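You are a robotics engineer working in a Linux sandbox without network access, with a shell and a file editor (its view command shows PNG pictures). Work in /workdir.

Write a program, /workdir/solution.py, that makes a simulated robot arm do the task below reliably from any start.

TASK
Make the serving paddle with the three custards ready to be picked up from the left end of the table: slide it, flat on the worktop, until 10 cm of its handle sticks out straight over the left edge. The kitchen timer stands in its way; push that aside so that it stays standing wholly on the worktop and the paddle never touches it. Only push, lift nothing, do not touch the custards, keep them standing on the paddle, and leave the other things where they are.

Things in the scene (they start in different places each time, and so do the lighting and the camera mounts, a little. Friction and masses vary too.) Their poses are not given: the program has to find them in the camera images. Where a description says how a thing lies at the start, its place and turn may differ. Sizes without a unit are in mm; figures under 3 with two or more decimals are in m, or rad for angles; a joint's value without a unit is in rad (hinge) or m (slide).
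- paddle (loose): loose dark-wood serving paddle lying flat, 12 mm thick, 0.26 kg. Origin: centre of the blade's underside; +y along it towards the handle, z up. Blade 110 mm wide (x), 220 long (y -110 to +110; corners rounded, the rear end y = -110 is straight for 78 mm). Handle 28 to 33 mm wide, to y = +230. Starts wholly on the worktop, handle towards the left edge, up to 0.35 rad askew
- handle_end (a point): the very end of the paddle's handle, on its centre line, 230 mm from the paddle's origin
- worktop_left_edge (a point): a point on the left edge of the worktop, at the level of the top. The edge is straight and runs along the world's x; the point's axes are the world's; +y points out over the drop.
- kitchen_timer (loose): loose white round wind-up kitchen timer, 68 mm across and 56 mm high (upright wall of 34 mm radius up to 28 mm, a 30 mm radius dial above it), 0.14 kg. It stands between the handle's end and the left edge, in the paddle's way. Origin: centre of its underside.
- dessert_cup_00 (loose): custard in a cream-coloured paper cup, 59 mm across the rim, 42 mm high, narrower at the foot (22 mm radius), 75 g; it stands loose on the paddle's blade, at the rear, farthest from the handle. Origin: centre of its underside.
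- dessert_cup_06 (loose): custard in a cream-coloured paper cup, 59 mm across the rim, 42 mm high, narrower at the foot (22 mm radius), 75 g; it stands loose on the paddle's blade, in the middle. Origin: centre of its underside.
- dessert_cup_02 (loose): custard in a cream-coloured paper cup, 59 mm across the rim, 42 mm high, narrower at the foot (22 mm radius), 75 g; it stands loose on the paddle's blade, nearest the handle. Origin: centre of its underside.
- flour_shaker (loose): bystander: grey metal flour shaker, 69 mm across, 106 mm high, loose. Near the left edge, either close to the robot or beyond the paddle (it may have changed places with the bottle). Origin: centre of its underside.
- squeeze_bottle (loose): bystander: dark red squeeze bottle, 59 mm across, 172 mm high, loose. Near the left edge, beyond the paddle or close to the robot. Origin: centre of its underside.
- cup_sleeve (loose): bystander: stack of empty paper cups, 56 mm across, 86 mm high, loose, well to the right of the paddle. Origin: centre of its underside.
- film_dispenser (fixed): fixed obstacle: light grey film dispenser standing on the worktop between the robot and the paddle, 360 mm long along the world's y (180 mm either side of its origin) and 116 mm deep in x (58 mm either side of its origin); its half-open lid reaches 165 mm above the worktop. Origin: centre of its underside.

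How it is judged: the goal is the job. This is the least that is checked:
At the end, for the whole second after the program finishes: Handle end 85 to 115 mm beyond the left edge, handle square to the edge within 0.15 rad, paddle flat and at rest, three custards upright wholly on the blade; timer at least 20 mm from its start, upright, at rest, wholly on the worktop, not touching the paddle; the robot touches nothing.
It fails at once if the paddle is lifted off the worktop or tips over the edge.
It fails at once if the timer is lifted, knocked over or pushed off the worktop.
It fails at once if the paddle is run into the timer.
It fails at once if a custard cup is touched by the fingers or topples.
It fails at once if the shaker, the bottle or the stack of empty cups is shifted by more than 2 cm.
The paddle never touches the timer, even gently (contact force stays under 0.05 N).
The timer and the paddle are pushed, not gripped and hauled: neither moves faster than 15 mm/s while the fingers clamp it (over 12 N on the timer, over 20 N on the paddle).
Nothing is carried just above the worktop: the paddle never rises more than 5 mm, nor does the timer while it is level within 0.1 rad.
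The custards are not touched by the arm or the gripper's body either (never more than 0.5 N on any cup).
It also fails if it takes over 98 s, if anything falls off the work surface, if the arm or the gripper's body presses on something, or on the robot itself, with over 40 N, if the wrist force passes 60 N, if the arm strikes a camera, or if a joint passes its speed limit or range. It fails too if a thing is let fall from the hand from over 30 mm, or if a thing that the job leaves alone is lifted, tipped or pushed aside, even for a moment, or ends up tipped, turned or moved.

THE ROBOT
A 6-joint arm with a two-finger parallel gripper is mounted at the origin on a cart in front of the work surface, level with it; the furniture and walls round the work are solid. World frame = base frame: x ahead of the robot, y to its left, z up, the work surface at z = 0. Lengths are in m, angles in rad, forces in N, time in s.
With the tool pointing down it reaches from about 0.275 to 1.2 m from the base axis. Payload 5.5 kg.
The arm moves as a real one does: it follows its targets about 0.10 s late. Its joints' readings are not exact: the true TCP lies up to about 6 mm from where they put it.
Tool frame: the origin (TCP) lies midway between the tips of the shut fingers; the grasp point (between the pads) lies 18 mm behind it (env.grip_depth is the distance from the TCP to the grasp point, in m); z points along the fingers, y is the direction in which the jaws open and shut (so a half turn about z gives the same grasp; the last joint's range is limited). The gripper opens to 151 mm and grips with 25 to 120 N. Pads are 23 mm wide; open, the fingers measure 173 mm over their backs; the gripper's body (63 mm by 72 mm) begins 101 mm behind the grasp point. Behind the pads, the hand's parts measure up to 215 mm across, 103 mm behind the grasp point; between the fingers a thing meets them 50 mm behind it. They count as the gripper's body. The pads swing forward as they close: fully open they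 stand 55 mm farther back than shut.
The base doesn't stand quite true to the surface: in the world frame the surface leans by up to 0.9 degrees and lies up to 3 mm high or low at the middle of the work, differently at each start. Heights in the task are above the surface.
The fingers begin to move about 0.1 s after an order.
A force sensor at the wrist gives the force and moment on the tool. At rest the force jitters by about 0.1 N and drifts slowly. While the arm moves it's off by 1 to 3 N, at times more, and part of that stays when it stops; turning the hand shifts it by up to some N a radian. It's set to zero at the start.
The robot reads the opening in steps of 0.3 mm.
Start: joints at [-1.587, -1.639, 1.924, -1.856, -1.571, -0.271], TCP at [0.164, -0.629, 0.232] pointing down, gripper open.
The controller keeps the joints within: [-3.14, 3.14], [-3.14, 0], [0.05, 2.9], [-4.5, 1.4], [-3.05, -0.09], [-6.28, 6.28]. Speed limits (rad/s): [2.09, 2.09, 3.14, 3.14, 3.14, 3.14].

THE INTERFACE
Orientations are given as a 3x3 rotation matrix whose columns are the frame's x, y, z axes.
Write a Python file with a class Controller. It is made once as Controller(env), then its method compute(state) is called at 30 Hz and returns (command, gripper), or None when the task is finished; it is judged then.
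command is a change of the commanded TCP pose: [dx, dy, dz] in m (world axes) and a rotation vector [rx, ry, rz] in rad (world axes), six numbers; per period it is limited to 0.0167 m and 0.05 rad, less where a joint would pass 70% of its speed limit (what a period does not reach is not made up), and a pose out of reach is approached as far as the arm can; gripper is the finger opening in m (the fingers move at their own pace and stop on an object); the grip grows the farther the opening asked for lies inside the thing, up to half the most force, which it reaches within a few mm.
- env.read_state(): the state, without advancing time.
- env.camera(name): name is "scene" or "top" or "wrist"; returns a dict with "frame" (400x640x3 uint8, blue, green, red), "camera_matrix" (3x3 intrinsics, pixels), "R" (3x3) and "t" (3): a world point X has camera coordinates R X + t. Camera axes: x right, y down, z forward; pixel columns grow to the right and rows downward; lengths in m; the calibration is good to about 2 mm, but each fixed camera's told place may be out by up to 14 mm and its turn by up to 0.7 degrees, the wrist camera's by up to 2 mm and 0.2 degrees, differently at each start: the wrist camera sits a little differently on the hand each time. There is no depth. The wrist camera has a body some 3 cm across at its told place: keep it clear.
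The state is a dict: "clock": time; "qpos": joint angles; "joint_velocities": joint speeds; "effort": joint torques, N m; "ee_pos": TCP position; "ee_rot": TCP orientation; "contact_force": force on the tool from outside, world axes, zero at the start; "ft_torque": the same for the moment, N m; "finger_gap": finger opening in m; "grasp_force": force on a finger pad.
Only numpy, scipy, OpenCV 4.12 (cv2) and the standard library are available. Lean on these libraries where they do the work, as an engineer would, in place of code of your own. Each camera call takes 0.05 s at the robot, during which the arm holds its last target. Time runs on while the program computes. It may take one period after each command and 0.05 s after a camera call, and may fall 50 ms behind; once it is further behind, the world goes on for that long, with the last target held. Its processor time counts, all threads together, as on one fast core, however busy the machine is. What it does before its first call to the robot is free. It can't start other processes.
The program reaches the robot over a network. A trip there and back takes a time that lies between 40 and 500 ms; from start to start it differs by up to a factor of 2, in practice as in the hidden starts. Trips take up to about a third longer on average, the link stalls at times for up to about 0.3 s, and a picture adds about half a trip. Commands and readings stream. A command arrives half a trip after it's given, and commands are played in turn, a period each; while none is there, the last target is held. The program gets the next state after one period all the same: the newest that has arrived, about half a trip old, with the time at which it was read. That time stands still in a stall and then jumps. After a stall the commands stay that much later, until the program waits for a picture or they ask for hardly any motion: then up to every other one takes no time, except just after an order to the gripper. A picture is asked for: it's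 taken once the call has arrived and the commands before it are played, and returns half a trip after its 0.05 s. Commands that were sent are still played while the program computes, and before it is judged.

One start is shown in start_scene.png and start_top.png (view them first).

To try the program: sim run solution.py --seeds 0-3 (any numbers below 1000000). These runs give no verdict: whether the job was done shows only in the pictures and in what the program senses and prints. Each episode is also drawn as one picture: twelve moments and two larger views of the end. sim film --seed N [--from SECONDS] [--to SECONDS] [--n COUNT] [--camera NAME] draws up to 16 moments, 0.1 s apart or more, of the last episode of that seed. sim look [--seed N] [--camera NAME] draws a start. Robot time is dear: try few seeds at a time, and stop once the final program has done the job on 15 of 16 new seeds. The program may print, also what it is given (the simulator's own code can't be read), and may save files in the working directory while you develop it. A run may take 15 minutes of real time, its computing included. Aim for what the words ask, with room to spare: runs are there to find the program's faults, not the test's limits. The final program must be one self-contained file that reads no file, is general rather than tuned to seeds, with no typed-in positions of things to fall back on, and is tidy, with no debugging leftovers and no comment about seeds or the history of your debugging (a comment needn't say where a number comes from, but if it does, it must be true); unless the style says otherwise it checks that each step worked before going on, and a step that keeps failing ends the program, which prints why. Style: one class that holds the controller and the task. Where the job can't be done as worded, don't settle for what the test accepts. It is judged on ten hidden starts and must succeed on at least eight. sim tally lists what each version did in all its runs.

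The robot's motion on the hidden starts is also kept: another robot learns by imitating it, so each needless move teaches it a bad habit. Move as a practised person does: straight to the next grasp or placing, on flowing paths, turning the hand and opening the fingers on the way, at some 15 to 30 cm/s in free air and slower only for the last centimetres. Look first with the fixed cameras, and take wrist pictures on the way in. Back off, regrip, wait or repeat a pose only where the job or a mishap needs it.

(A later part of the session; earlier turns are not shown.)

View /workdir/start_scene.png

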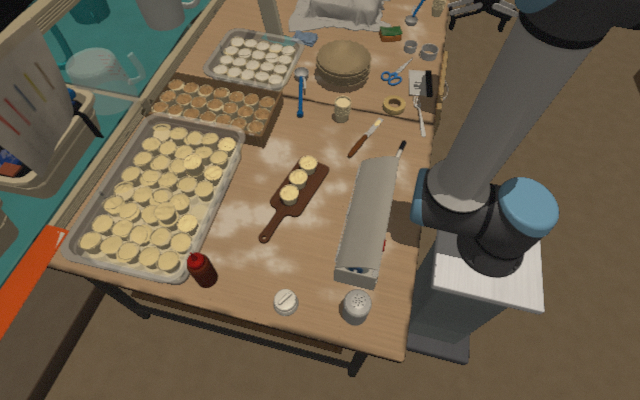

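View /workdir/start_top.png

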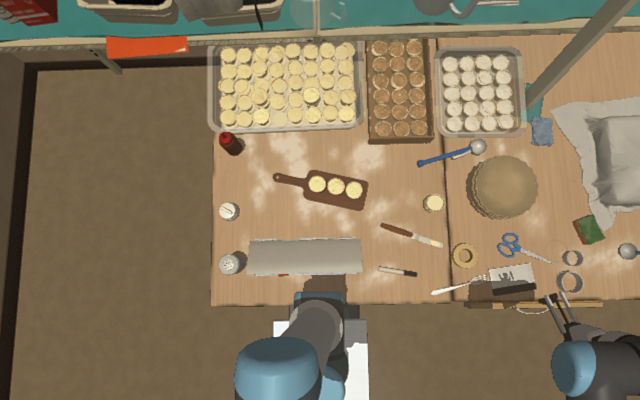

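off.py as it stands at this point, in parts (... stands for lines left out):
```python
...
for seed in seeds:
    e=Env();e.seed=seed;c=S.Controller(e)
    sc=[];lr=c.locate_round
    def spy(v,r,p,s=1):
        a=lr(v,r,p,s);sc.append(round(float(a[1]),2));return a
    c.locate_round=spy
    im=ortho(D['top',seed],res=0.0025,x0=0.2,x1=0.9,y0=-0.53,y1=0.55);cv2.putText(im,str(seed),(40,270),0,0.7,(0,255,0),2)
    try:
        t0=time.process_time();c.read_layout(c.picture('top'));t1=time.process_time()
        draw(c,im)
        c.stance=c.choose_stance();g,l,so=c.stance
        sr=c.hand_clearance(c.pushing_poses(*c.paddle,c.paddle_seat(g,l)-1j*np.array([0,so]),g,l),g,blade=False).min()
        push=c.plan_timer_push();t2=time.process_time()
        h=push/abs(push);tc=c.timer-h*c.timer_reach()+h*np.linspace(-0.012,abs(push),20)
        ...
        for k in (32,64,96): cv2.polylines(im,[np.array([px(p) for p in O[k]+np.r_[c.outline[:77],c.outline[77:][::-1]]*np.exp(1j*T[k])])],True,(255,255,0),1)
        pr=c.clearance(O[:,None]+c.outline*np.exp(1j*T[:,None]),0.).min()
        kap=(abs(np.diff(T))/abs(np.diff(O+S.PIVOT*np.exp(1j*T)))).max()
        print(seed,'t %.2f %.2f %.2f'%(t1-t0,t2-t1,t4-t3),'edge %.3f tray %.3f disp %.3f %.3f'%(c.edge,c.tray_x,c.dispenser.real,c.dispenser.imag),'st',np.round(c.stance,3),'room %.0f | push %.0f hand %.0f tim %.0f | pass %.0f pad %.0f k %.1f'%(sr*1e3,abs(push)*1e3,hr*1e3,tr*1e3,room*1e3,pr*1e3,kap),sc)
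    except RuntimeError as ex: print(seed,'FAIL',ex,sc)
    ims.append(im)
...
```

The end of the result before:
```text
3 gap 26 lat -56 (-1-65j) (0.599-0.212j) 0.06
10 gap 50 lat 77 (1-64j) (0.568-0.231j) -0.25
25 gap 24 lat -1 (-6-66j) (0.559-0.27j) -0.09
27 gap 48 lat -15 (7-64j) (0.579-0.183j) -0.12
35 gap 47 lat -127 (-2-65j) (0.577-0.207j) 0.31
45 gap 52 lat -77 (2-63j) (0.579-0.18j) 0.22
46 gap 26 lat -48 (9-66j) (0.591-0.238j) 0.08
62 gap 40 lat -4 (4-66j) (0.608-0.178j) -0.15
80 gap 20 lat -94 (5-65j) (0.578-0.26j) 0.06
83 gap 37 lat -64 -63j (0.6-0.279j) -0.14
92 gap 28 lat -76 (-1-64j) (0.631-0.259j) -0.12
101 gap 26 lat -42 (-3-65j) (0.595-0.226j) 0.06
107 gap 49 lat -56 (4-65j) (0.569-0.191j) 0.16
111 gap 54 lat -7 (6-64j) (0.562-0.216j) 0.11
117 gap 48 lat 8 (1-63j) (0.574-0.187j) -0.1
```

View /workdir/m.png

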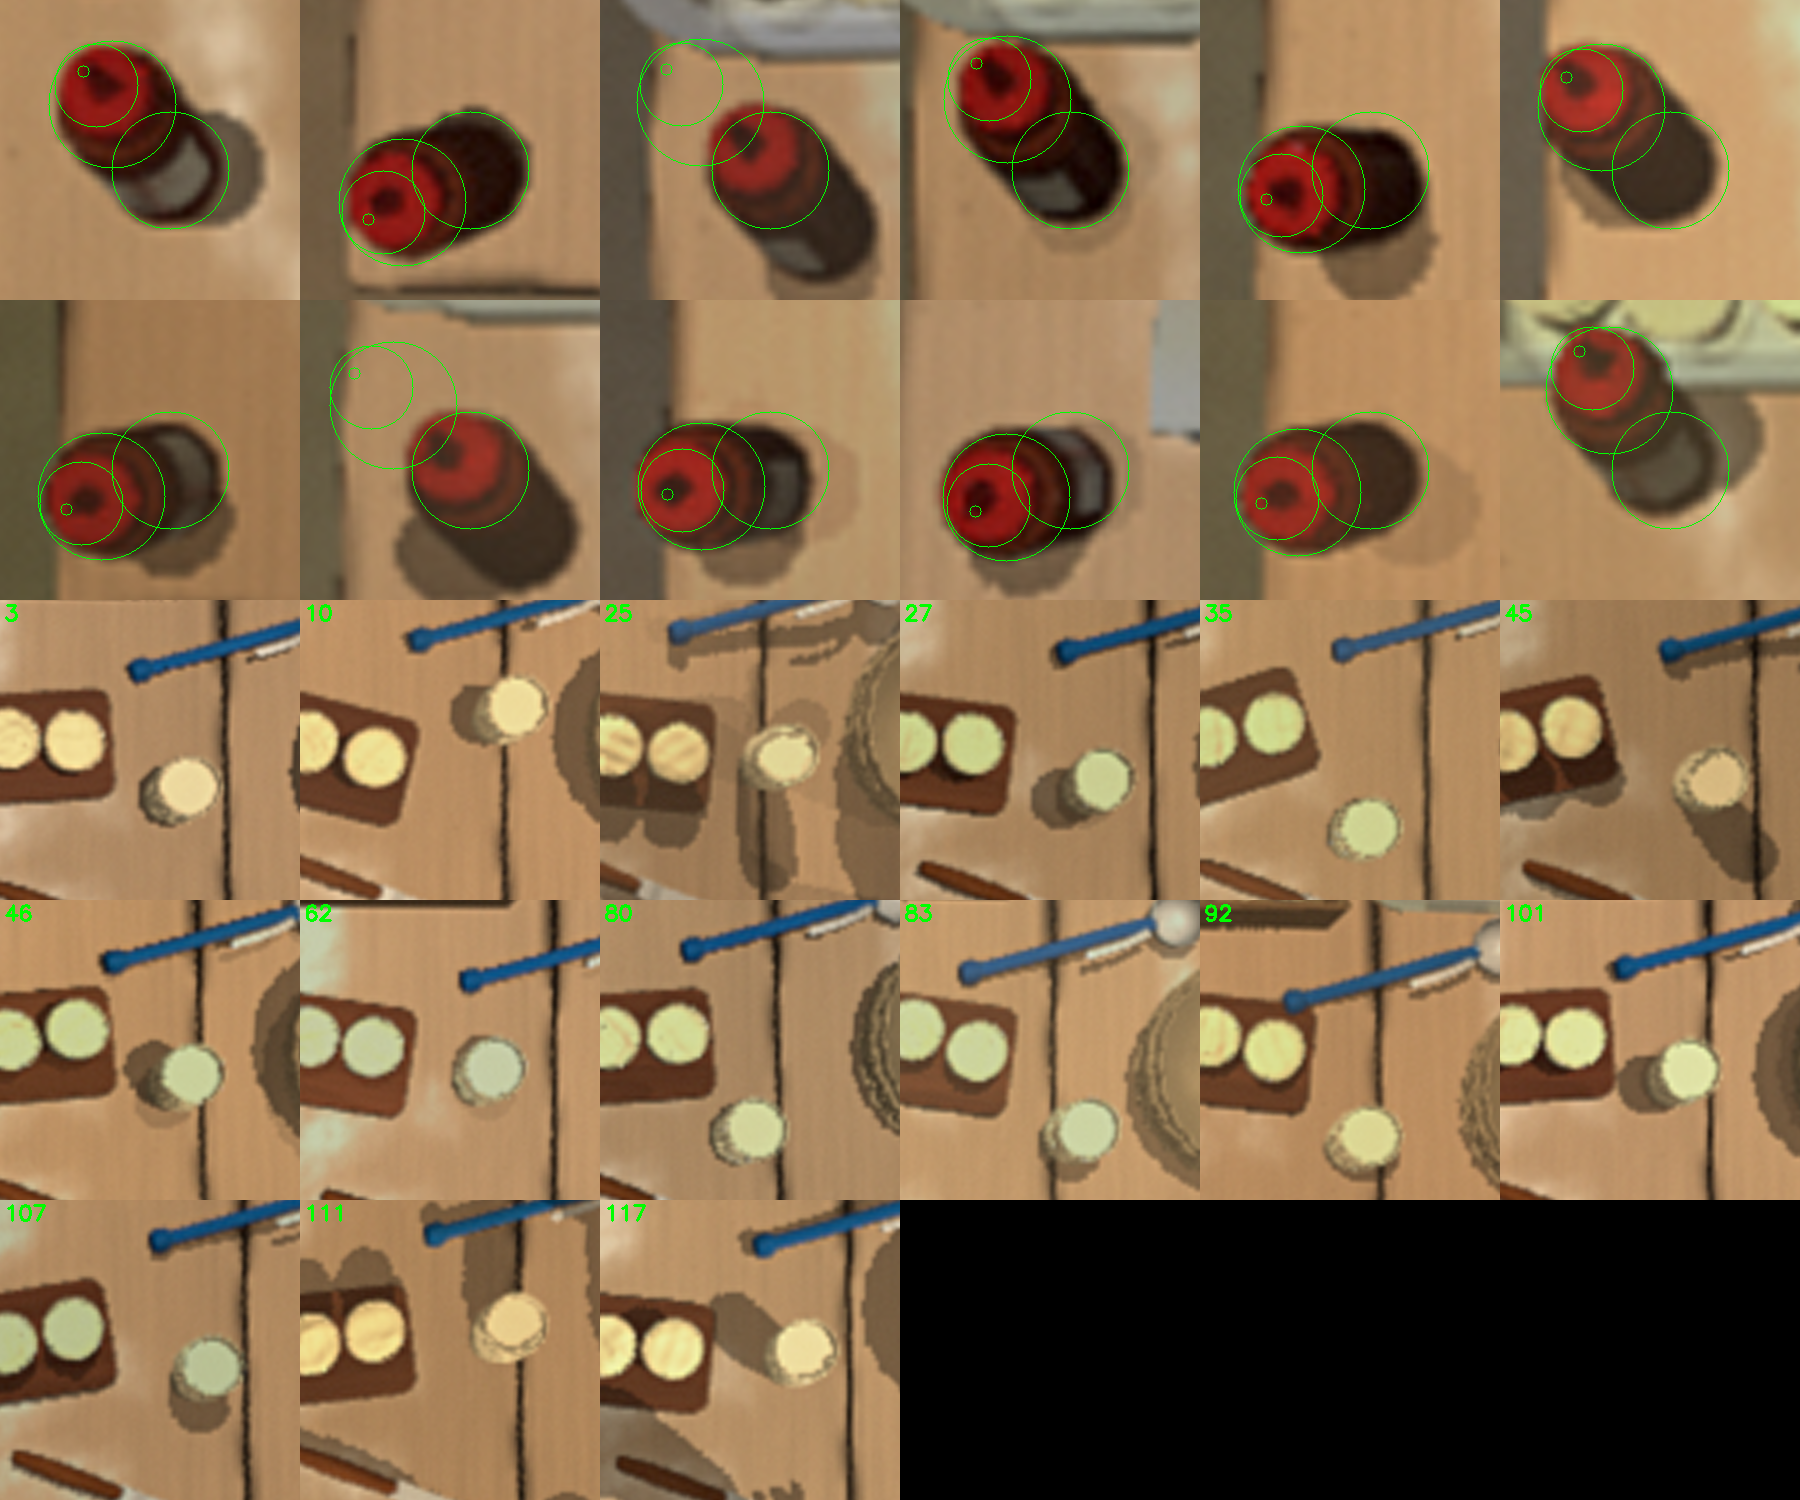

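```bash
cd /workdir; cat > ed1.py <<'E'
s=open('solution.py').read()
def rep(a,b,n=1):
    global s
    assert s.count(a)>=1,a
    if n==1: assert s.count(a)==1,a
    s=s.replace(a,b)
def between(a,b,new):
    global s
    i=s.index(a);j=s.index(b,i);s=s[:i]+new+s[j:]
rep("BOTTLE = np.array([(0.0, 0.0295), (0.120, 0.0295), (0.150, 0.019), (0.172, 0.003)])","BOTTLE = np.array([(0.0, 0.028), (0.098, 0.0295), (0.138, 0.021), (0.172, 0.003)])")
rep("STACK = np.array([(0.0, 0.024), (0.086, 0.028)])","STACK = np.array([(0.0, 0.028), (0.086, 0.027)])")
rep("[-0.068, 0.0, 0.068]","[-0.065, 0.0, 0.065]")
rep("PIVOT = 0.04j ","PIVOT = 0.08j ")
rep("MAX_CURVATURE = 2.4     # 1/m, at which the paddle still rests on both fingers","CURVATURES = np.array([0.5, 1.0, 1.5, 2.0, 2.7, 3.5, 4.5])    # 1/m, of the arcs it is steered along")
rep('left, red=True)','left)')
rep("left = left[(self.paddle_distance(left, *self.paddle) > 0.025)","left = left[(self.paddle_distance(left, *self.paddle) > 0.032)")
between("    def round_steps","    def find_cups",'''    def round_steps(self, view, image, rings, places):
        """Sharp outward rise of the image across the silhouette of an upright round thing at each place."""
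        below, height = complex(*view["centre"][:2]), view["centre"][2]
        base = float(self.ground(view, places.mean()))
        grow = (height - base) / (height - base - rings[:, 0])
        outward = np.exp(2j * np.pi * np.arange(24) / 24)
        offset = (places - below)[:, None]
        along = (offset * outward.conj()).real
        ring = np.argmax([g * (along + r) for g, r in zip(grow, rings[:, 1])], axis=0)
        rim = below + grow[ring] * (offset + rings[ring, 1] * outward)
        at = self.project(view, rim, base)
        across = self.project(view, rim + self.pixel_size(view) * outward, base) - at
        deep, inner, outer, far = (self.sample(image, at + k * across) for k in (-3.0, -1.2, 1.2, 3.0))
        gradual = np.maximum(np.minimum(inner - deep, far - outer), 0)    # as at a patch of flour
        return (outer - inner - 1.5 * gradual) * (at.imag < view["rows"])

    def locate_round(self, view, rings, places):
        """Best place for a round thing, and the share of its silhouette that shows there."""
        if rings is BOTTLE:
            image, contrast = view["brightness"] - view["redness"], 0.7
        else:
            image, contrast = view["redness"], 0.07

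        def score(places, full):
            return np.tanh(self.round_steps(view, image, rings, places) / full).mean(axis=1)

        best = places[score(places, contrast).argmax()]
        fine = self.around(best, 0.005, 0.0005)
        best = fine[score(fine, 2 * contrast).argmax()]
        return best, score(np.array([best]), contrast)[0]

    def find_round(self, view, name, rings, places, least=0.3):
        best, score = self.locate_round(view, rings, places) if len(places) else (0j, -1)
        if score < least:
            raise RuntimeError(f"the {view['name']} camera does not show the {name}")
        return best

''')
# stance: gap, lean, seat, standoff
rep("""        gap, lean, standoff = self.stance
        origins, turns, _ = self.plan_paddle_path()
        seat = self.paddle_seat(gap, lean)
""","""        gap, lean, seat, standoff = self.stance
        origins, turns, _ = self.plan_paddle_path()
""")
rep("""        gap, lean, standoff = self.stance
        pose = self.pushing_poses(*self.paddle, self.paddle_seat(gap, lean) - 1j * standoff, gap, lean)
""","""        gap, lean, seat, standoff = self.stance
        pose = self.pushing_poses(*self.paddle, seat - 1j * standoff, gap, lean)
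""")
between("    def choose_stance","    def passing_room",'''    def choose_stance(self):
        """Opening, lean, seat and standoff behind the paddle.

        Wide, centred and upright is best; something standing close behind may call for another.
        """
        grips = [(0.060, 0.0), (0.072, 0.0), (0.084, 0.0), (0.046, 0.0), (0.032, 0.0)]
        grips += [(gap, side * shift) for gap, shift in ((0.046, 0.008), (0.046, 0.014), (0.032, 0.010))
                  for side in (1, -1)]
        lean, standoff = (a.ravel() for a in np.meshgrid(np.arange(0, 0.43, 0.06), [0.009, 0.005]))
        options = []
        for gap, shift in grips:
            seat = self.paddle_seat(gap, lean) + shift
            poses = self.pushing_poses(*self.paddle, np.array([seat, seat - 1j * standoff]), gap, lean)
            room = self.hand_clearance(poses, gap, blade=False).min(axis=0)
            cost = (8 * self.crowding(room, 0.013) + lean - 100 * standoff
                    + 20 * abs(gap - 0.060) + 40 * abs(shift))
            i = cost.argmin()
            options.append((cost[i], room[i], (gap, lean[i], seat[i], standoff[i])))
        _, room, stance = min(options, key=lambda option: option[0])
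        if room < 0.002:
            raise RuntimeError("there is no room for the fingers behind the paddle")
        return stance

    def paddle_paths(self):
        """Curves that bring the paddle square to the edge: origins, turns, and a cost for each.

        Each is an arc from the present turn to a slant, a straight run, and an arc back to square.
        """
        origin, turn = self.paddle
        gap, lean, seat, _ = self.stance
        pivot = origin + PIVOT * np.exp(1j * turn)
        goal = self.edge + OVERHANG
        way = max(goal - HANDLE_END + PIVOT.imag - pivot.imag, 0.002)
        curvature, slant, share = (a.reshape(-1, 1) for a in np.meshgrid(
            CURVATURES, np.r_[turn, 0.06 * np.arange(-7, 8)], [0.0, 0.5, 1.0]))
        first, second = abs(slant - turn) / curvature, abs(slant) / curvature
        spare = way - 0.025 - first - second
        keep = ((spare > 0) & ((share == 0) | (abs(slant) > 0.01)))[:, 0]
        keep |= ((curvature == CURVATURES[-1]) & (slant == 0) & (share == 0))[:, 0]
        curvature, slant, first, second, run = (
            a[keep] for a in (curvature, slant, first, second, share * np.maximum(spare, 0)))
        length = np.full_like(slant, way)
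        for _ in range(3):
            s = length * np.linspace(0, 1, 81)
            turns = (turn + np.sign(slant - turn) * curvature * np.minimum(s, first)
                     - np.sign(slant) * curvature * np.clip(s - first - run, 0, second))
            turns[:, 8:] = gaussian_filter1d(turns, 2, axis=1, mode="nearest")[:, 8:]
            strides = 1j * np.exp(0.5j * (turns[:, 1:] + turns[:, :-1])) * np.diff(s)
            origins = pivot + np.c_[0 * length, strides.cumsum(axis=1)] - PIVOT * np.exp(1j * turns)
            length = np.maximum(length + goal - self.handle_end(origins, turns)[:, -1:].imag, 0.002)

        support = min(gap / 2 + 0.011, BLADE_HALF_WIDTH - CORNER) - abs(seat.real)
        turning = abs(np.diff(turns)).sum(axis=1)
        cost = 0.5 * turning + np.minimum(turning, 0.3) * (curvature[:, 0] * 0.016 / support) ** 2
        rim = origins[:, ::5, None] + self.outline[::5] * np.exp(1j * turns[:, ::5, None])
        hand = self.pushing_poses(origins[:, ::10], turns[:, ::10], seat, gap, lean)
        for room in (self.clearance(rim, 0.0), self.clearance(*self.hand_points(hand, gap, every=3))):
            crowding = self.crowding(room.min(axis=2), 0.025)
            cost += 4 * (crowding.max(axis=1) + crowding.mean(axis=1))
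        return origins, turns, cost

''')
rep("def hand_points(self, poses, gap):","def hand_points(self, poses, gap, every=1):")
rep("for rod in rods])","for rod in rods])[::every]")
rep("self.paddle_paths(97)","self.paddle_paths()")
rep("""        origins, turns, path_cost = self.paddle_paths(17)
        passing = self.passing_room(ends, origins, turns)
        total = cost[:, None] + path_cost + 6 * self.crowding(passing, 0.036)
""","""        origins, turns, path_cost = self.paddle_paths()
        good = np.argsort(path_cost)[:80]
        passing = self.passing_room(ends, origins[good, ::5], turns[good, ::5])
        total = cost[:, None] + path_cost[good] + 6 * self.crowding(passing, 0.036)
""")
rep("fingers = self.box_distance(local + 0.12j,","fingers = self.box_distance(local - self.stance[2],")
open('solution.py','w').write(s)
E
python3 ed1.py
sed -i 's/def spy(v,r,p,s=1)/def spy(v,r,p)/; s/a=lr(v,r,p,s)/a=lr(v,r,p)/; s/g,l,so=c.stance/g,l,seat,so=c.stance/; s/c.paddle_seat(g,l)-1j/seat-1j/; s/(32,64,96)/(27,54,80)/; s/np.round(c.stance,3)/np.round([g,l,seat.real,so],3)/' off.py
sed -i "s/'edge %.3f tray %.3f disp %.3f %.3f'%(c.edge,c.tray_x,c.dispenser.real,c.dispenser.imag)/'e%.0f t%.0f d%.0f,%.0f'%(c.edge*1e3,c.tray_x*1e3,c.dispenser.real*1e3,c.dispenser.imag*1e3)/; s/kap),sc)/kap),sc[3:])/" off.py
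OMP_NUM_THREADS=1 python3 off.py 0 120
```

View /workdir/m0.png

```text
0 t 0.10 0.05 0.03 e394 t812 d360,56 st [0.06  0.    0.    0.009] room 20 | push 45 hand 42 tim 44 | pass 35 pad 21 k 2.7 [0.97, 1.0, 0.99, 0.82]
1 t 0.07 0.04 0.02 e392 t810 d361,57 st [0.06  0.    0.    0.009] room 20 | push 135 hand 46 tim 18 | pass 30 pad 38 k 1.5 [0.95, 0.99, 0.99, 0.87]
2 t 0.07 0.05 0.03 e391 t811 d362,59 st [0.06  0.    0.    0.009] room 23 | push 90 hand 34 tim 42 | pass 38 pad 26 k 2.0 [0.99, 0.99, 0.93, 0.91]
3 t 0.10 0.07 0.03 e393 t810 d364,58 st [0.032 0.3   0.    0.005] room 6 | push 90 hand 23 tim 30 | pass 41 pad 30 k 0.5 [0.97, 0.97, 1.0, 0.97, 1.0, 0.89]
4 t 0.08 0.05 0.02 e396 t812 d363,55 st [0.06  0.    0.    0.009] room 20 | push 45 hand 79 tim 25 | pass 55 pad 23 k 3.5 [0.9, 1.0, 0.93, 1.0, 0.93, 0.94]
5 t 0.07 0.04 0.02 e398 t812 d360,57 st [0.06  0.    0.    0.009] room 20 | push 180 hand 25 tim 31 | pass 31 pad 62 k 1.0 [0.98, 0.99, 0.74, 0.99, 0.74, 0.93]
6 t 0.06 0.05 0.03 e394 t809 d363,56 st [0.06  0.    0.    0.009] room 19 | push 120 hand 25 tim 31 | pass 31 pad 39 k 0.5 [0.88, 0.98, 0.99, 0.91]
7 t 0.06 0.04 0.02 e392 t811 d362,57 st [0.06  0.    0.    0.009] room 17 | push 45 hand 65 tim 19 | pass 37 pad 35 k 1.0 [0.98, 0.99, 1.0, 0.89]
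8 t 0.06 0.04 0.02 e389 t811 d359,57 st [0.06  0.    0.    0.009] room 19 | push 45 hand 25 tim 31 | pass 33 pad 44 k 1.0 [0.97, 0.94, 0.59, 0.9]
9 t 0.09 0.06 0.03 e398 t810 d364,60 st [0.06  0.    0.    0.009] room 18 | push 45 hand 94 tim 105 | pass 39 pad -29 k 4.5 [0.97, 0.89, 0.54, 0.89, 0.54, 0.94]
10 t 0.12 0.06 0.03 e395 t812 d360,57 st [0.06  0.12  0.    0.009] room 14 | push 60 hand 62 tim 51 | pass 34 pad 31 k 1.0 [0.92, 0.88, 0.85, 0.88, 0.85, 0.85]
11 t 0.10 0.04 0.03 e395 t809 d363,57 st [0.06  0.    0.    0.009] room 23 | push 45 hand 19 tim 35 | pass 32 pad 27 k 2.0 [0.98, 1.0, 0.99, 1.0, 0.99, 0.87]
12 t 0.07 0.04 0.02 e395 t810 d361,57 st [0.06  0.    0.    0.009] room 21 | push 135 hand 3 tim 48 | pass 31 pad 28 k 2.0 [0.97, 0.99, 0.65, 0.99, 0.65, 0.88]
13 t 0.07 0.05 0.02 e392 t813 d364,57 st [0.06  0.    0.    0.009] room 22 | push 60 hand 50 tim 36 | pass 36 pad 19 k 2.7 [0.91, 0.99, 0.98, 0.85]
14 t 0.07 0.04 0.02 e397 t811 d362,59 st [0.06  0.    0.    0.009] room 18 | push 45 hand 23 tim 39 | pass 83 pad 17 k 4.5 [0.96, 0.98, 0.99, 0.85]
15 t 0.07 0.04 0.03 e394 t810 d361,53 st [0.06  0.    0.    0.009] room 23 | push 45 hand 22 tim 35 | pass 103 pad 29 k 2.7 [0.9, 0.86, 0.97, 0.81]
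16 t 0.07 0.05 0.03 e395 t812 d360,57 st [0.06  0.    0.    0.009] room 19 | push 90 hand 26 tim 29 | pass 30 pad 40 k 0.5 [0.98, 0.93, 0.83, 0.91]
17 t 0.09 0.05 0.03 e393 t809 d363,58 st [0.06  0.    0.    0.009] room 20 | push 105 hand 36 tim 27 | pass 37 pad 26 k 2.0 [0.85, 0.82, 0.56, 0.84, 0.94, 0.88]
18 t 0.07 0.04 0.02 e393 t812 d360,58 st [0.06  0.    0.    0.009] room 18 | push 45 hand 27 tim 43 | pass 83 pad 27 k 1.5 [0.85, 0.99, 0.87, 0.99, 0.87, 0.86]
19 t 0.06 0.03 0.02 e388 t811 d359,59 st [0.06  0.    0.    0.009] room 21 | push 90 hand 18 tim 17 | pass 30 pad 44 k 1.5 [0.86, 0.99, 0.96, 0.85]
20 t 0.09 0.06 0.04 e393 t812 d363,55 st [0.046 0.    0.    0.009] room 13 | push 45 hand 36 tim 52 | pass 41 pad 34 k 0.3 [0.95, 0.95, 0.99, 0.71]
21 t 0.08 0.06 0.03 e404 t821 d366,54 st [0.06  0.    0.    0.009] room 19 | push 90 hand 47 tim 36 | pass 34 pad 29 k 3.5 [0.8, 0.97, 0.94, 0.85]
22 t 0.09 0.05 0.03 e393 t812 d360,58 st [0.06  0.    0.    0.009] room 20 | push 45 hand 38 tim 33 | pass 36 pad 85 k 0.5 [0.93, 1.0, 0.79, 1.0, 0.79, 0.89]
23 t 0.06 0.04 0.02 e393 t810 d361,55 st [0.06  0.    0.    0.009] room 20 | push 150 hand 25 tim 50 | pass 41 pad 27 k 1.5 [0.95, 1.0, 0.99, 0.91]
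24 t 0.09 0.04 0.03 e397 t813 d364,62 st [0.06  0.    0.    0.009] room 20 | push 45 hand 14 tim 30 | pass 28 pad 25 k 1.0 [0.86, 0.99, 0.99, 0.99, 0.99, 0.88]
25 t 0.12 0.07 0.04 e391 t809 d357,56 st [0.072 0.18  0.    0.009] room 12 | push 90 hand 80 tim 40 | pass 32 pad 27 k 0.5 [0.85, 0.99, 0.67, 0.99, 0.67, 0.83]
26 t 0.07 0.05 0.03 e393 t811 d362,55 st [0.06  0.    0.    0.009] room 18 | push 45 hand 77 tim 21 | pass 65 pad 95 k 0.5 [0.96, 0.98, 0.99, 0.88]
27 t 0.11 0.07 0.03 e394 t811 d362,56 st [0.06  0.    0.    0.009] room 16 | push 120 hand 22 tim 25 | pass 36 pad 27 k 0.5 [0.98, 0.91, 0.97, 0.91, 0.97, 0.88]
28 t 0.07 0.04 0.02 e397 t808 d362,56 st [0.046 0.06  0.008 0.009] room 13 | push 45 hand 35 tim 34 | pass 81 pad 22 k 1.5 [0.88, 1.0, 0.64, 1.0, 0.64, 0.88]
29 t 0.07 0.04 0.02 e393 t811 d368,58 st [0.06  0.    0.    0.009] room 21 | push 45 hand 16 tim 32 | pass 33 pad 35 k 1.0 [0.97, 1.0, 0.91, 1.0, 0.91, 0.84]
30 t 0.07 0.05 0.02 e397 t816 d361,59 st [0.06  0.    0.    0.009] room 19 | push 105 hand 25 tim 48 | pass 33 pad 28 k 0.5 [0.93, 0.97, 0.97, 0.97, 0.97, 0.9]
31 t 0.09 0.05 0.03 e395 t809 d369,57 st [0.06  0.    0.    0.009] room 18 | push 45 hand 21 tim 25 | pass 30 pad 20 k 1.5 [0.9, 0.99, 0.99, 0.99, 0.99, 0.89]
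32 t 0.07 0.05 0.03 e396 t813 d364,55 st [0.06  0.    0.    0.009] room 19 | push 60 hand 25 tim 43 | pass 36 pad 44 k 0.5 [0.99, 0.99, 0.58, 0.92]
33 t 0.07 0.05 0.02 e393 t812 d363,55 st [0.06  0.    0.    0.009] room 20 | push 90 hand 26 tim 60 | pass 33 pad 24 k 2.0 [0.97, 0.99, 1.0, 0.93]
34 t 0.07 0.03 0.02 e394 t811 d362,56 st [0.06  0.    0.    0.009] room 21 | push 45 hand 24 tim 24 | pass 31 pad 60 k 1.0 [0.89, 0.99, 0.68, 0.99, 0.68, 0.87]
35 t 0.10 0.05 0.03 e394 t812 d360,56 st [0.06  0.    0.    0.009] room 16 | push 105 hand 9 tim 24 | pass 27 pad 22 k 2.0 [0.82, 0.92, 0.98, 0.95]
36 t 0.11 0.05 0.03 e394 t810 d358,56 st [0.06  0.    0.    0.009] room 19 | push 45 hand 13 tim 29 | pass 32 pad 24 k 2.0 [0.92, 0.99, 0.9, 0.99, 0.9, 0.91]
37 t 0.07 0.05 0.03 e395 t812 d360,57 st [0.06  0.    0.    0.009] room 20 | push 120 hand 33 tim 40 | pass 31 pad 61 k 0.5 [0.98, 0.96, 1.0, 0.95]
38 t 0.09 0.06 0.03 e393 t811 d365,58 st [0.06  0.    0.    0.009] room 19 | push 45 hand 87 tim 54 | pass 36 pad 44 k 0.5 [0.92, 0.84, 0.64, 0.84, 0.64, 0.91]
39 t 0.07 0.05 0.03 e393 t810 d361,58 st [0.06  0.    0.    0.009] room 20 | push 165 hand 28 tim 44 | pass 33 pad 50 k 1.0 [0.95, 1.0, 0.94, 1.0, 0.94, 0.97]
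40 t 0.09 0.06 0.03 e393 t809 d363,58 st [0.06  0.    0.    0.009] room 20 | push 45 hand 68 tim 34 | pass 50 pad 24 k 2.7 [0.88, 0.99, 0.82, 0.99, 0.82, 0.9]
41 t 0.07 0.04 0.02 e391 t810 d358,59 st [0.06  0.    0.    0.009] room 21 | push 105 hand 29 tim 32 | pass 37 pad 59 k 1.5 [0.97, 0.93, 0.8, 0.93, 0.8, 0.75]
42 t 0.10 0.05 0.03 e385 t807 d361,59 st [0.06  0.    0.    0.009] room 12 | push 150 hand 19 tim 36 | pass 33 pad 40 k 1.5 [0.87, 0.98, 0.98, 0.98, 0.98, 0.81]
43 t 0.11 0.06 0.03 e390 t809 d360,58 st [0.06  0.    0.    0.009] room 13 | push 120 hand 16 tim 61 | pass 39 pad 28 k 1.0 [0.99, 0.94, 0.84, 0.94, 0.84, 0.89]
44 t 0.09 0.04 0.02 e392 t808 d359,60 st [0.06  0.    0.    0.009] room 21 | push 180 hand 19 tim 35 | pass 30 pad 65 k 1.5 [0.9, 0.99, 0.99, 0.99, 0.99, 0.83]
45 t 0.09 0.05 0.03 e392 t811 d365,57 st [0.06  0.06  0.    0.009] room 12 | push 90 hand 14 tim 30 | pass 34 pad 35 k 2.0 [0.98, 0.98, 0.99, 0.89]
46 t 0.12 0.07 0.04 e395 t808 d365,57 st [0.046 0.3   0.008 0.005] room 6 | push 105 hand 25 tim 41 | pass 42 pad 21 k 0.5 [0.95, 0.93, 0.96, 0.93, 0.96, 0.85]
47 t 0.08 0.05 0.02 e389 t810 d364,60 st [0.06  0.    0.    0.009] room 19 | push 60 hand 37 tim 66 | pass 38 pad 32 k 1.0 [0.96, 0.93, 0.81, 0.93, 0.81, 0.88]
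48 t 0.10 0.06 0.03 e392 t811 d362,57 st [0.06  0.    0.    0.009] room 20 | push 120 hand 25 tim 39 | pass 35 pad 48 k 1.0 [0.92, 0.99, 0.97, 0.99, 0.97, 0.9]
49 t 0.08 0.06 0.03 e391 t812 d360,59 st [0.06  0.    0.    0.009] room 19 | push 45 hand 30 tim 49 | pass 35 pad 79 k 0.5 [0.93, 0.99, 0.87, 0.8]
50 t 0.08 0.06 0.03 e394 t813 d364,56 st [0.06  0.    0.    0.009] room 21 | push 105 hand 42 tim 32 | pass 31 pad 54 k 1.0 [0.96, 0.99, 1.0, 0.89]
51 t 0.09 0.04 0.03 e394 t812 d360,56 st [0.06  0.    0.    0.009] room 19 | push 45 hand 9 tim 25 | pass 49 pad 34 k 0.5 [0.96, 0.92, 0.62, 0.62, 0.59, 0.96]
52 t 0.09 0.06 0.03 e396 t811 d365,58 st [0.06  0.    0.    0.009] room 23 | push 165 hand 27 tim 53 | pass 35 pad 28 k 2.0 [0.93, 0.99, 0.99, 0.83]
53 t 0.09 0.05 0.03 e394 t810 d367,62 st [0.06  0.    0.    0.009] room 22 | push 45 hand 44 tim 22 | pass 34 pad 25 k 1.0 [0.94, 0.99, 0.96, 0.99, 0.96, 0.82]
54 t 0.07 0.04 0.02 e395 t810 d361,57 st [0.06  0.    0.    0.009] room 21 | push 60 hand 16 tim 32 | pass 33 pad 79 k 0.5 [0.86, 0.99, 0.9, 0.99, 0.9, 0.85]
55 t 0.08 0.05 0.03 e396 t810 d361,58 st [0.084 0.    0.    0.009] room 9 | push 45 hand 64 tim 21 | pass 45 pad 28 k 1.0 [0.85, 1.0, 0.99, 1.0, 0.99, 0.93]
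56 t 0.09 0.07 0.03 e390 t811 d359,55 st [0.06  0.    0.    0.009] room 20 | push 45 hand 59 tim 87 | pass 31 pad 24 k 0.5 [0.97, 1.0, 0.97, 0.87]
57 t 0.10 0.07 0.03 e393 t809 d366,58 st [0.06  0.    0.    0.009] room 21 | push 45 hand 67 tim 64 | pass 32 pad 32 k 0.5 [0.86, 0.98, 0.65, 0.98, 0.65, 0.92]
58 t 0.09 0.06 0.03 e394 t811 d362,56 st [0.06  0.    0.    0.009] room 20 | push 90 hand 49 tim 57 | pass 41 pad 23 k 1.5 [0.85, 0.98, 0.94, 0.85]
59 t 0.07 0.05 0.02 e393 t812 d360,58 st [0.06  0.    0.    0.009] room 20 | push 45 hand 27 tim 63 | pass 39 pad 23 k 1.0 [0.97, 0.94, 0.58, 0.94, 0.58, 0.9]
60 t 0.07 0.05 0.02 e388 t810 d361,56 st [0.06  0.    0.    0.009] room 20 | push 75 hand 25 tim 63 | pass 45 pad 16 k 4.5 [0.84, 0.99, 0.96, 0.9]
61 t 0.07 0.04 0.02 e392 t813 d364,60 st [0.06  0.    0.    0.009] room 21 | push 75 hand 59 tim 21 | pass 36 pad 60 k 1.0 [0.99, 0.99, 0.67, 0.99, 0.67, 0.93]
62 t 0.09 0.05 0.03 e391 t810 d361,59 st [0.06  0.06  0.    0.009] room 15 | push 90 hand 23 tim 34 | pass 35 pad 25 k 1.5 [0.97, 0.97, 0.8, 0.93]
63 t 0.06 0.05 0.02 e389 t811 d362,60 st [0.06  0.    0.    0.009] room 21 | push 75 hand 46 tim 28 | pass 36 pad 8 k 4.5 [0.9, 0.99, 0.96, 0.77]
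64 t 0.08 0.05 0.03 e392 t810 d361,57 st [0.06  0.    0.    0.009] room 19 | push 45 hand 65 tim 69 | pass 36 pad -34 k 4.5 [0.93, 0.98, 0.65, 0.98, 0.65, 0.97]
65 t 0.08 0.05 0.03 e393 t812 d360,58 st [0.06  0.    0.    0.009] room 18 | push 120 hand 18 tim 25 | pass 42 pad 26 k 2.7 [0.95, 1.0, 0.9, 0.78]
66 t 0.07 0.05 0.02 e394 t812 d363,59 st [0.06  0.    0.    0.009] room 21 | push 75 hand 25 tim 39 | pass 36 pad 1 k 4.5 [0.99, 0.95, 0.98, 0.95, 0.98, 0.89]
67 t 0.09 0.05 0.03 e387 t811 d362,58 st [0.06  0.    0.    0.009] room 23 | push 45 hand 25 tim 27 | pass 32 pad 25 k 2.0 [0.91, 0.99, 1.0, 0.99, 1.0, 0.86]
68 t 0.07 0.04 0.02 e399 t814 d362,58 st [0.06  0.    0.    0.009] room 19 | push 120 hand 44 tim 22 | pass 45 pad 81 k 0.5 [0.78, 0.99, 0.97, 0.99, 0.97, 0.87]
69 t 0.06 0.04 0.02 e393 t810 d361,55 st [0.06  0.    0.    0.009] room 21 | push 75 hand 38 tim 45 | pass 36 pad 75 k 1.0 [0.91, 0.97, 0.99, 0.84]
70 t 0.09 0.05 0.03 e388 t811 d356,56 st [0.06  0.    0.    0.009] room 22 | push 195 hand 18 tim 40 | pass 35 pad 14 k 1.5 [0.88, 0.99, 0.99, 0.78]
71 t 0.06 0.04 0.02 e395 t812 d360,57 st [0.06  0.    0.    0.009] room 20 | push 180 hand 21 tim 45 | pass 38 pad 23 k 1.5 [0.8, 0.99, 0.99, 0.77]
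72 t 0.07 0.05 0.02 e394 t813 d361,56 st [0.06  0.    0.    0.009] room 20 | push 135 hand 23 tim 29 | pass 44 pad 21 k 3.5 [0.89, 0.99, 0.91, 0.82]
73 t 0.08 0.05 0.02 e391 t808 d362,59 st [0.06  0.    0.    0.009] room 21 | push 105 hand 25 tim 47 | pass 42 pad 29 k 2.0 [0.95, 0.99, 0.84, 0.99, 0.84, 0.89]
74 t 0.06 0.05 0.02 e393 t813 d364,58 st [0.06  0.    0.    0.009] room 20 | push 45 hand 57 tim 33 | pass 36 pad 77 k 0.5 [0.96, 0.98, 1.0, 0.83]
75 t 0.09 0.06 0.03 e394 t808 d359,56 st [0.06  0.    0.    0.009] room 14 | push 135 hand 28 tim 44 | pass 34 pad 73 k 0.5 [0.96, 0.97, 0.95, 0.94]
76 t 0.07 0.05 0.02 e395 t812 d363,57 st [0.06  0.    0.    0.009] room 19 | push 45 hand 28 tim 64 | pass 53 pad 23 k 1.0 [0.91, 0.94, 0.74, 0.94, 0.74, 0.88]
77 t 0.08 0.05 0.02 e392 t810 d364,57 st [0.06  0.    0.    0.009] room 22 | push 45 hand 36 tim 39 | pass 37 pad 27 k 1.5 [0.94, 1.0, 0.98, 1.0, 0.98, 0.89]
78 t 0.07 0.05 0.02 e394 t811 d362,59 st [0.06  0.    0.    0.009] room 21 | push 45 hand 25 tim 57 | pass 90 pad 54 k 1.0 [0.97, 0.9, 0.99, 0.9, 0.99, 0.87]
79 t 0.07 0.05 0.03 e393 t808 d365,55 st [0.06  0.    0.    0.009] room 22 | push 135 hand 16 tim 45 | pass 41 pad 25 k 2.0 [0.68, 0.91, 0.69, 0.91, 0.69, 0.79]
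80 t 0.12 0.07 0.04 e395 t810 d364,57 st [0.046 0.    0.    0.009] room 11 | push 75 hand 54 tim 30 | pass 35 pad 22 k 0.5 [0.92, 0.87, 0.65, 0.87, 0.65, 0.96]
81 t 0.06 0.05 0.02 e394 t814 d359,56 st [0.06  0.    0.    0.009] room 20 | push 45 hand 27 tim 32 | pass 42 pad 30 k 0.5 [0.87, 0.99, 0.96, 0.82]
82 t 0.07 0.05 0.02 e392 t812 d363,60 st [0.06  0.    0.    0.009] room 21 | push 45 hand 50 tim 80 | pass 65 pad 26 k 1.5 [0.98, 0.99, 0.8, 0.82]
83 t 0.13 0.06 0.04 e393 t811 d362,61 st [0.06  0.24  0.    0.005] room 12 | push 45 hand 25 tim 42 | pass 158 pad -9 k 1.5 [0.92, 0.99, 0.55, 0.99, 0.61, 0.89]
84 t 0.06 0.03 0.02 e392 t811 d362,57 st [0.06  0.    0.    0.009] room 22 | push 180 hand 8 tim 13 | pass 36 pad 83 k 1.5 [0.89, 0.96, 0.9, 0.82]
85 t 0.08 0.06 0.03 e397 t813 d361,59 st [0.06  0.    0.    0.009] room 18 | push 120 hand 49 tim 42 | pass 39 pad 82 k 0.5 [0.84, 0.97, 0.82, 0.85]
86 t 0.09 0.06 0.03 e395 t809 d366,60 st [0.06  0.    0.    0.009] room 18 | push 60 hand 51 tim 23 | pass 46 pad 26 k 1.5 [0.85, 0.97, 0.99, 0.82]
87 t 0.08 0.04 0.03 e390 t811 d362,58 st [0.046 0.    0.014 0.009] room 12 | push 45 hand 39 tim 17 | pass 32 pad 25 k 0.5 [0.91, 1.0, 0.96, 1.0, 0.96, 0.86]
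88 t 0.10 0.06 0.03 e393 t812 d360,55 st [0.06  0.    0.    0.009] room 18 | push 75 hand 70 tim 29 | pass 30 pad 75 k 0.5 [0.91, 0.99, 0.95, 0.99, 0.95, 0.85]
89 t 0.07 0.04 0.02 e394 t809 d360,56 st [0.06  0.    0.    0.009] room 20 | push 45 hand 18 tim 34 | pass 58 pad 30 k 1.5 [0.99, 1.0, 0.67, 1.0, 0.68, 0.9]
90 t 0.07 0.05 0.02 e392 t818 d366,57 st [0.06  0.    0.    0.009] room 19 | push 45 hand 33 tim 47 | pass 64 pad 65 k 0.5 [0.84, 0.92, 0.95, 0.92, 0.95, 0.87]
91 t 0.07 0.04 0.02 e395 t812 d363,57 st [0.06  0.    0.    0.009] room 19 | push 45 hand 17 tim 33 | pass 32 pad 50 k 1.0 [0.99, 0.99, 1.0, 0.95]
92 t 0.10 0.07 0.04 e395 t809 d363,57 st [0.032 0.06  0.01  0.009] room 11 | push 75 hand 62 tim 32 | pass 39 pad 10 k 1.0 [0.92, 0.95, 0.99, 0.94]
93 t 0.08 0.05 0.03 e388 t810 d358,56 st [0.06  0.    0.    0.009] room 19 | push 45 hand 31 tim 41 | pass 39 pad 61 k 0.5 [0.9, 0.98, 0.56, 0.98, 0.56, 0.9]
94 t 0.07 0.04 0.02 e400 t809 d366,56 st [0.046 0.    0.    0.009] room 16 | push 45 hand 66 tim 20 | pass 90 pad 32 k 1.7 [0.99, 0.98, 1.0, 0.81]
95 t 0.07 0.04 0.02 e394 t813 d361,59 st [0.06  0.    0.    0.009] room 20 | push 45 hand 30 tim 36 | pass 62 pad 87 k 0.5 [0.88, 1.0, 0.75, 1.0, 0.75, 0.95]
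96 t 0.07 0.04 0.02 e396 t810 d364,55 st [0.06  0.    0.    0.009] room 21 | push 165 hand 8 tim 24 | pass 33 pad 29 k 0.5 [0.75, 0.97, 0.92, 0.87]
97 t 0.08 0.05 0.02 e396 t814 d365,61 st [0.06  0.    0.    0.009] room 22 | push 45 hand 21 tim 57 | pass 41 pad 24 k 2.0 [0.87, 0.93, 0.99, 0.93, 0.99, 0.85]
98 t 0.07 0.04 0.02 e393 t811 d362,58 st [0.06  0.06  0.    0.009] room 12 | push 90 hand 28 tim 37 | pass 39 pad 28 k 1.0 [0.94, 0.99, 0.94, 0.99, 0.94, 0.87]
99 t 0.09 0.06 0.03 e394 t810 d361,56 st [0.06  0.    0.    0.009] room 19 | push 45 hand 42 tim 33 | pass 53 pad 40 k 1.0 [0.9, 0.92, 0.99, 0.93]
100 t 0.08 0.05 0.03 e393 t807 d358,58 st [0.06  0.    0.    0.009] room 20 | push 120 hand 13 tim 39 | pass 43 pad 28 k 3.5 [0.83, 0.98, 0.99, 0.87]
101 t 0.10 0.05 0.03 e394 t812 d360,56 st [0.032 0.24  0.01  0.005] room 5 | push 75 hand 8 tim 24 | pass 31 pad 21 k 0.5 [0.98, 0.97, 1.0, 0.89]
102 t 0.09 0.06 0.03 e399 t815 d363,58 st [0.06  0.    0.    0.009] room 19 | push 120 hand 63 tim 46 | pass 38 pad 23 k 2.0 [0.87, 0.87, 0.99, 0.87, 0.99, 0.82]
103 t 0.11 0.06 0.03 e390 t812 d360,58 st [0.06  0.    0.    0.009] room 11 | push 60 hand 75 tim 59 | pass 30 pad 44 k 1.0 [0.96, 0.91, 0.72, 0.91, 0.72, 0.94]
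104 t 0.07 0.04 0.02 e393 t811 d359,58 st [0.06  0.    0.    0.009] room 22 | push 195 hand 23 tim 44 | pass 30 pad 26 k 1.0 [0.95, 0.99, 0.89, 0.99, 0.89, 0.84]
105 t 0.07 0.06 0.03 e398 t811 d362,57 st [0.06  0.    0.    0.009] room 20 | push 60 hand 65 tim 44 | pass 34 pad 62 k 0.1 [0.96, 0.98, 0.9, 0.93]
106 t 0.08 0.06 0.03 e396 t812 d363,49 st [0.06  0.    0.    0.009] room 18 | push 135 hand 35 tim 51 | pass 34 pad 68 k 0.5 [0.98, 0.99, 0.9, 0.88]
107 FAIL there is no room to push the timer [1.0, 1.0, 1.0, 0.9, 0.69, 0.67, 0.72, 0.87, 0.92]
108 t 0.07 0.05 0.02 e388 t812 d360,62 st [0.06  0.    0.    0.009] room 18 | push 120 hand 30 tim 37 | pass 32 pad 35 k 0.5 [0.98, 0.99, 0.95, 0.85]
109 t 0.08 0.06 0.03 e395 t812 d366,57 st [0.06  0.    0.    0.009] room 19 | push 75 hand 60 tim 67 | pass 36 pad 27 k 1.5 [0.96, 0.99, 0.9, 0.93]
110 t 0.06 0.04 0.02 e384 t810 d367,64 st [0.06  0.    0.    0.009] room 22 | push 45 hand 6 tim 22 | pass 77 pad 47 k 0.2 [0.99, 0.98, 0.99, 0.85]
111 t 0.11 0.05 0.03 e391 t812 d363,56 st [0.06  0.    0.    0.009] room 19 | push 45 hand 34 tim 30 | pass 37 pad 32 k 0.5 [0.88, 0.99, 1.0, 0.99, 1.0, 0.82]
112 t 0.09 0.05 0.03 e394 t810 d364,56 st [0.06  0.    0.    0.009] room 23 | push 105 hand 29 tim 20 | pass 36 pad 30 k 3.5 [0.93, 1.0, 0.95, 1.0, 0.95, 0.94]
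113 t 0.07 0.04 0.03 e393 t810 d361,58 st [0.06  0.    0.    0.009] room 20 | push 45 hand 23 tim 31 | pass 73 pad 21 k 1.5 [0.89, 0.99, 0.88, 0.99, 0.88, 0.94]
114 t 0.09 0.06 0.03 e395 t811 d362,60 st [0.06  0.    0.    0.009] room 19 | push 120 hand 22 tim 30 | pass 31 pad 49 k 0.5 [0.92, 0.95, 0.98, 0.95, 0.98, 0.93]
115 t 0.08 0.05 0.03 e392 t812 d360,60 st [0.06  0.    0.    0.009] room 20 | push 60 hand 32 tim 31 | pass 32 pad 37 k 1.5 [0.98, 0.99, 0.98, 0.91]
116 t 0.08 0.05 0.03 e391 t810 d361,56 st [0.06  0.    0.    0.009] room 21 | push 45 hand 42 tim 32 | pass 67 pad 22 k 2.7 [0.9, 0.99, 0.99, 0.75]
117 t 0.09 0.05 0.03 e391 t812 d363,56 st [0.06  0.    0.    0.009] room 17 | push 45 hand 11 tim 26 | pass 32 pad 25 k 1.0 [0.97, 0.99, 0.99, 0.88]
118 t 0.06 0.04 0.02 e395 t813 d364,60 st [0.06  0.    0.    0.009] room 20 | push 45 hand 77 tim 21 | pass 33 pad 44 k 1.0 [0.99, 1.0, 1.0, 0.95]
119 t 0.07 0.05 0.02 e391 t813 d364,59 st [0.06  0.    0.    0.009] room 20 | push 45 hand 53 tim 71 | pass 43 pad 29 k 2.0 [0.94, 0.99, 0.95, 0.91]
```

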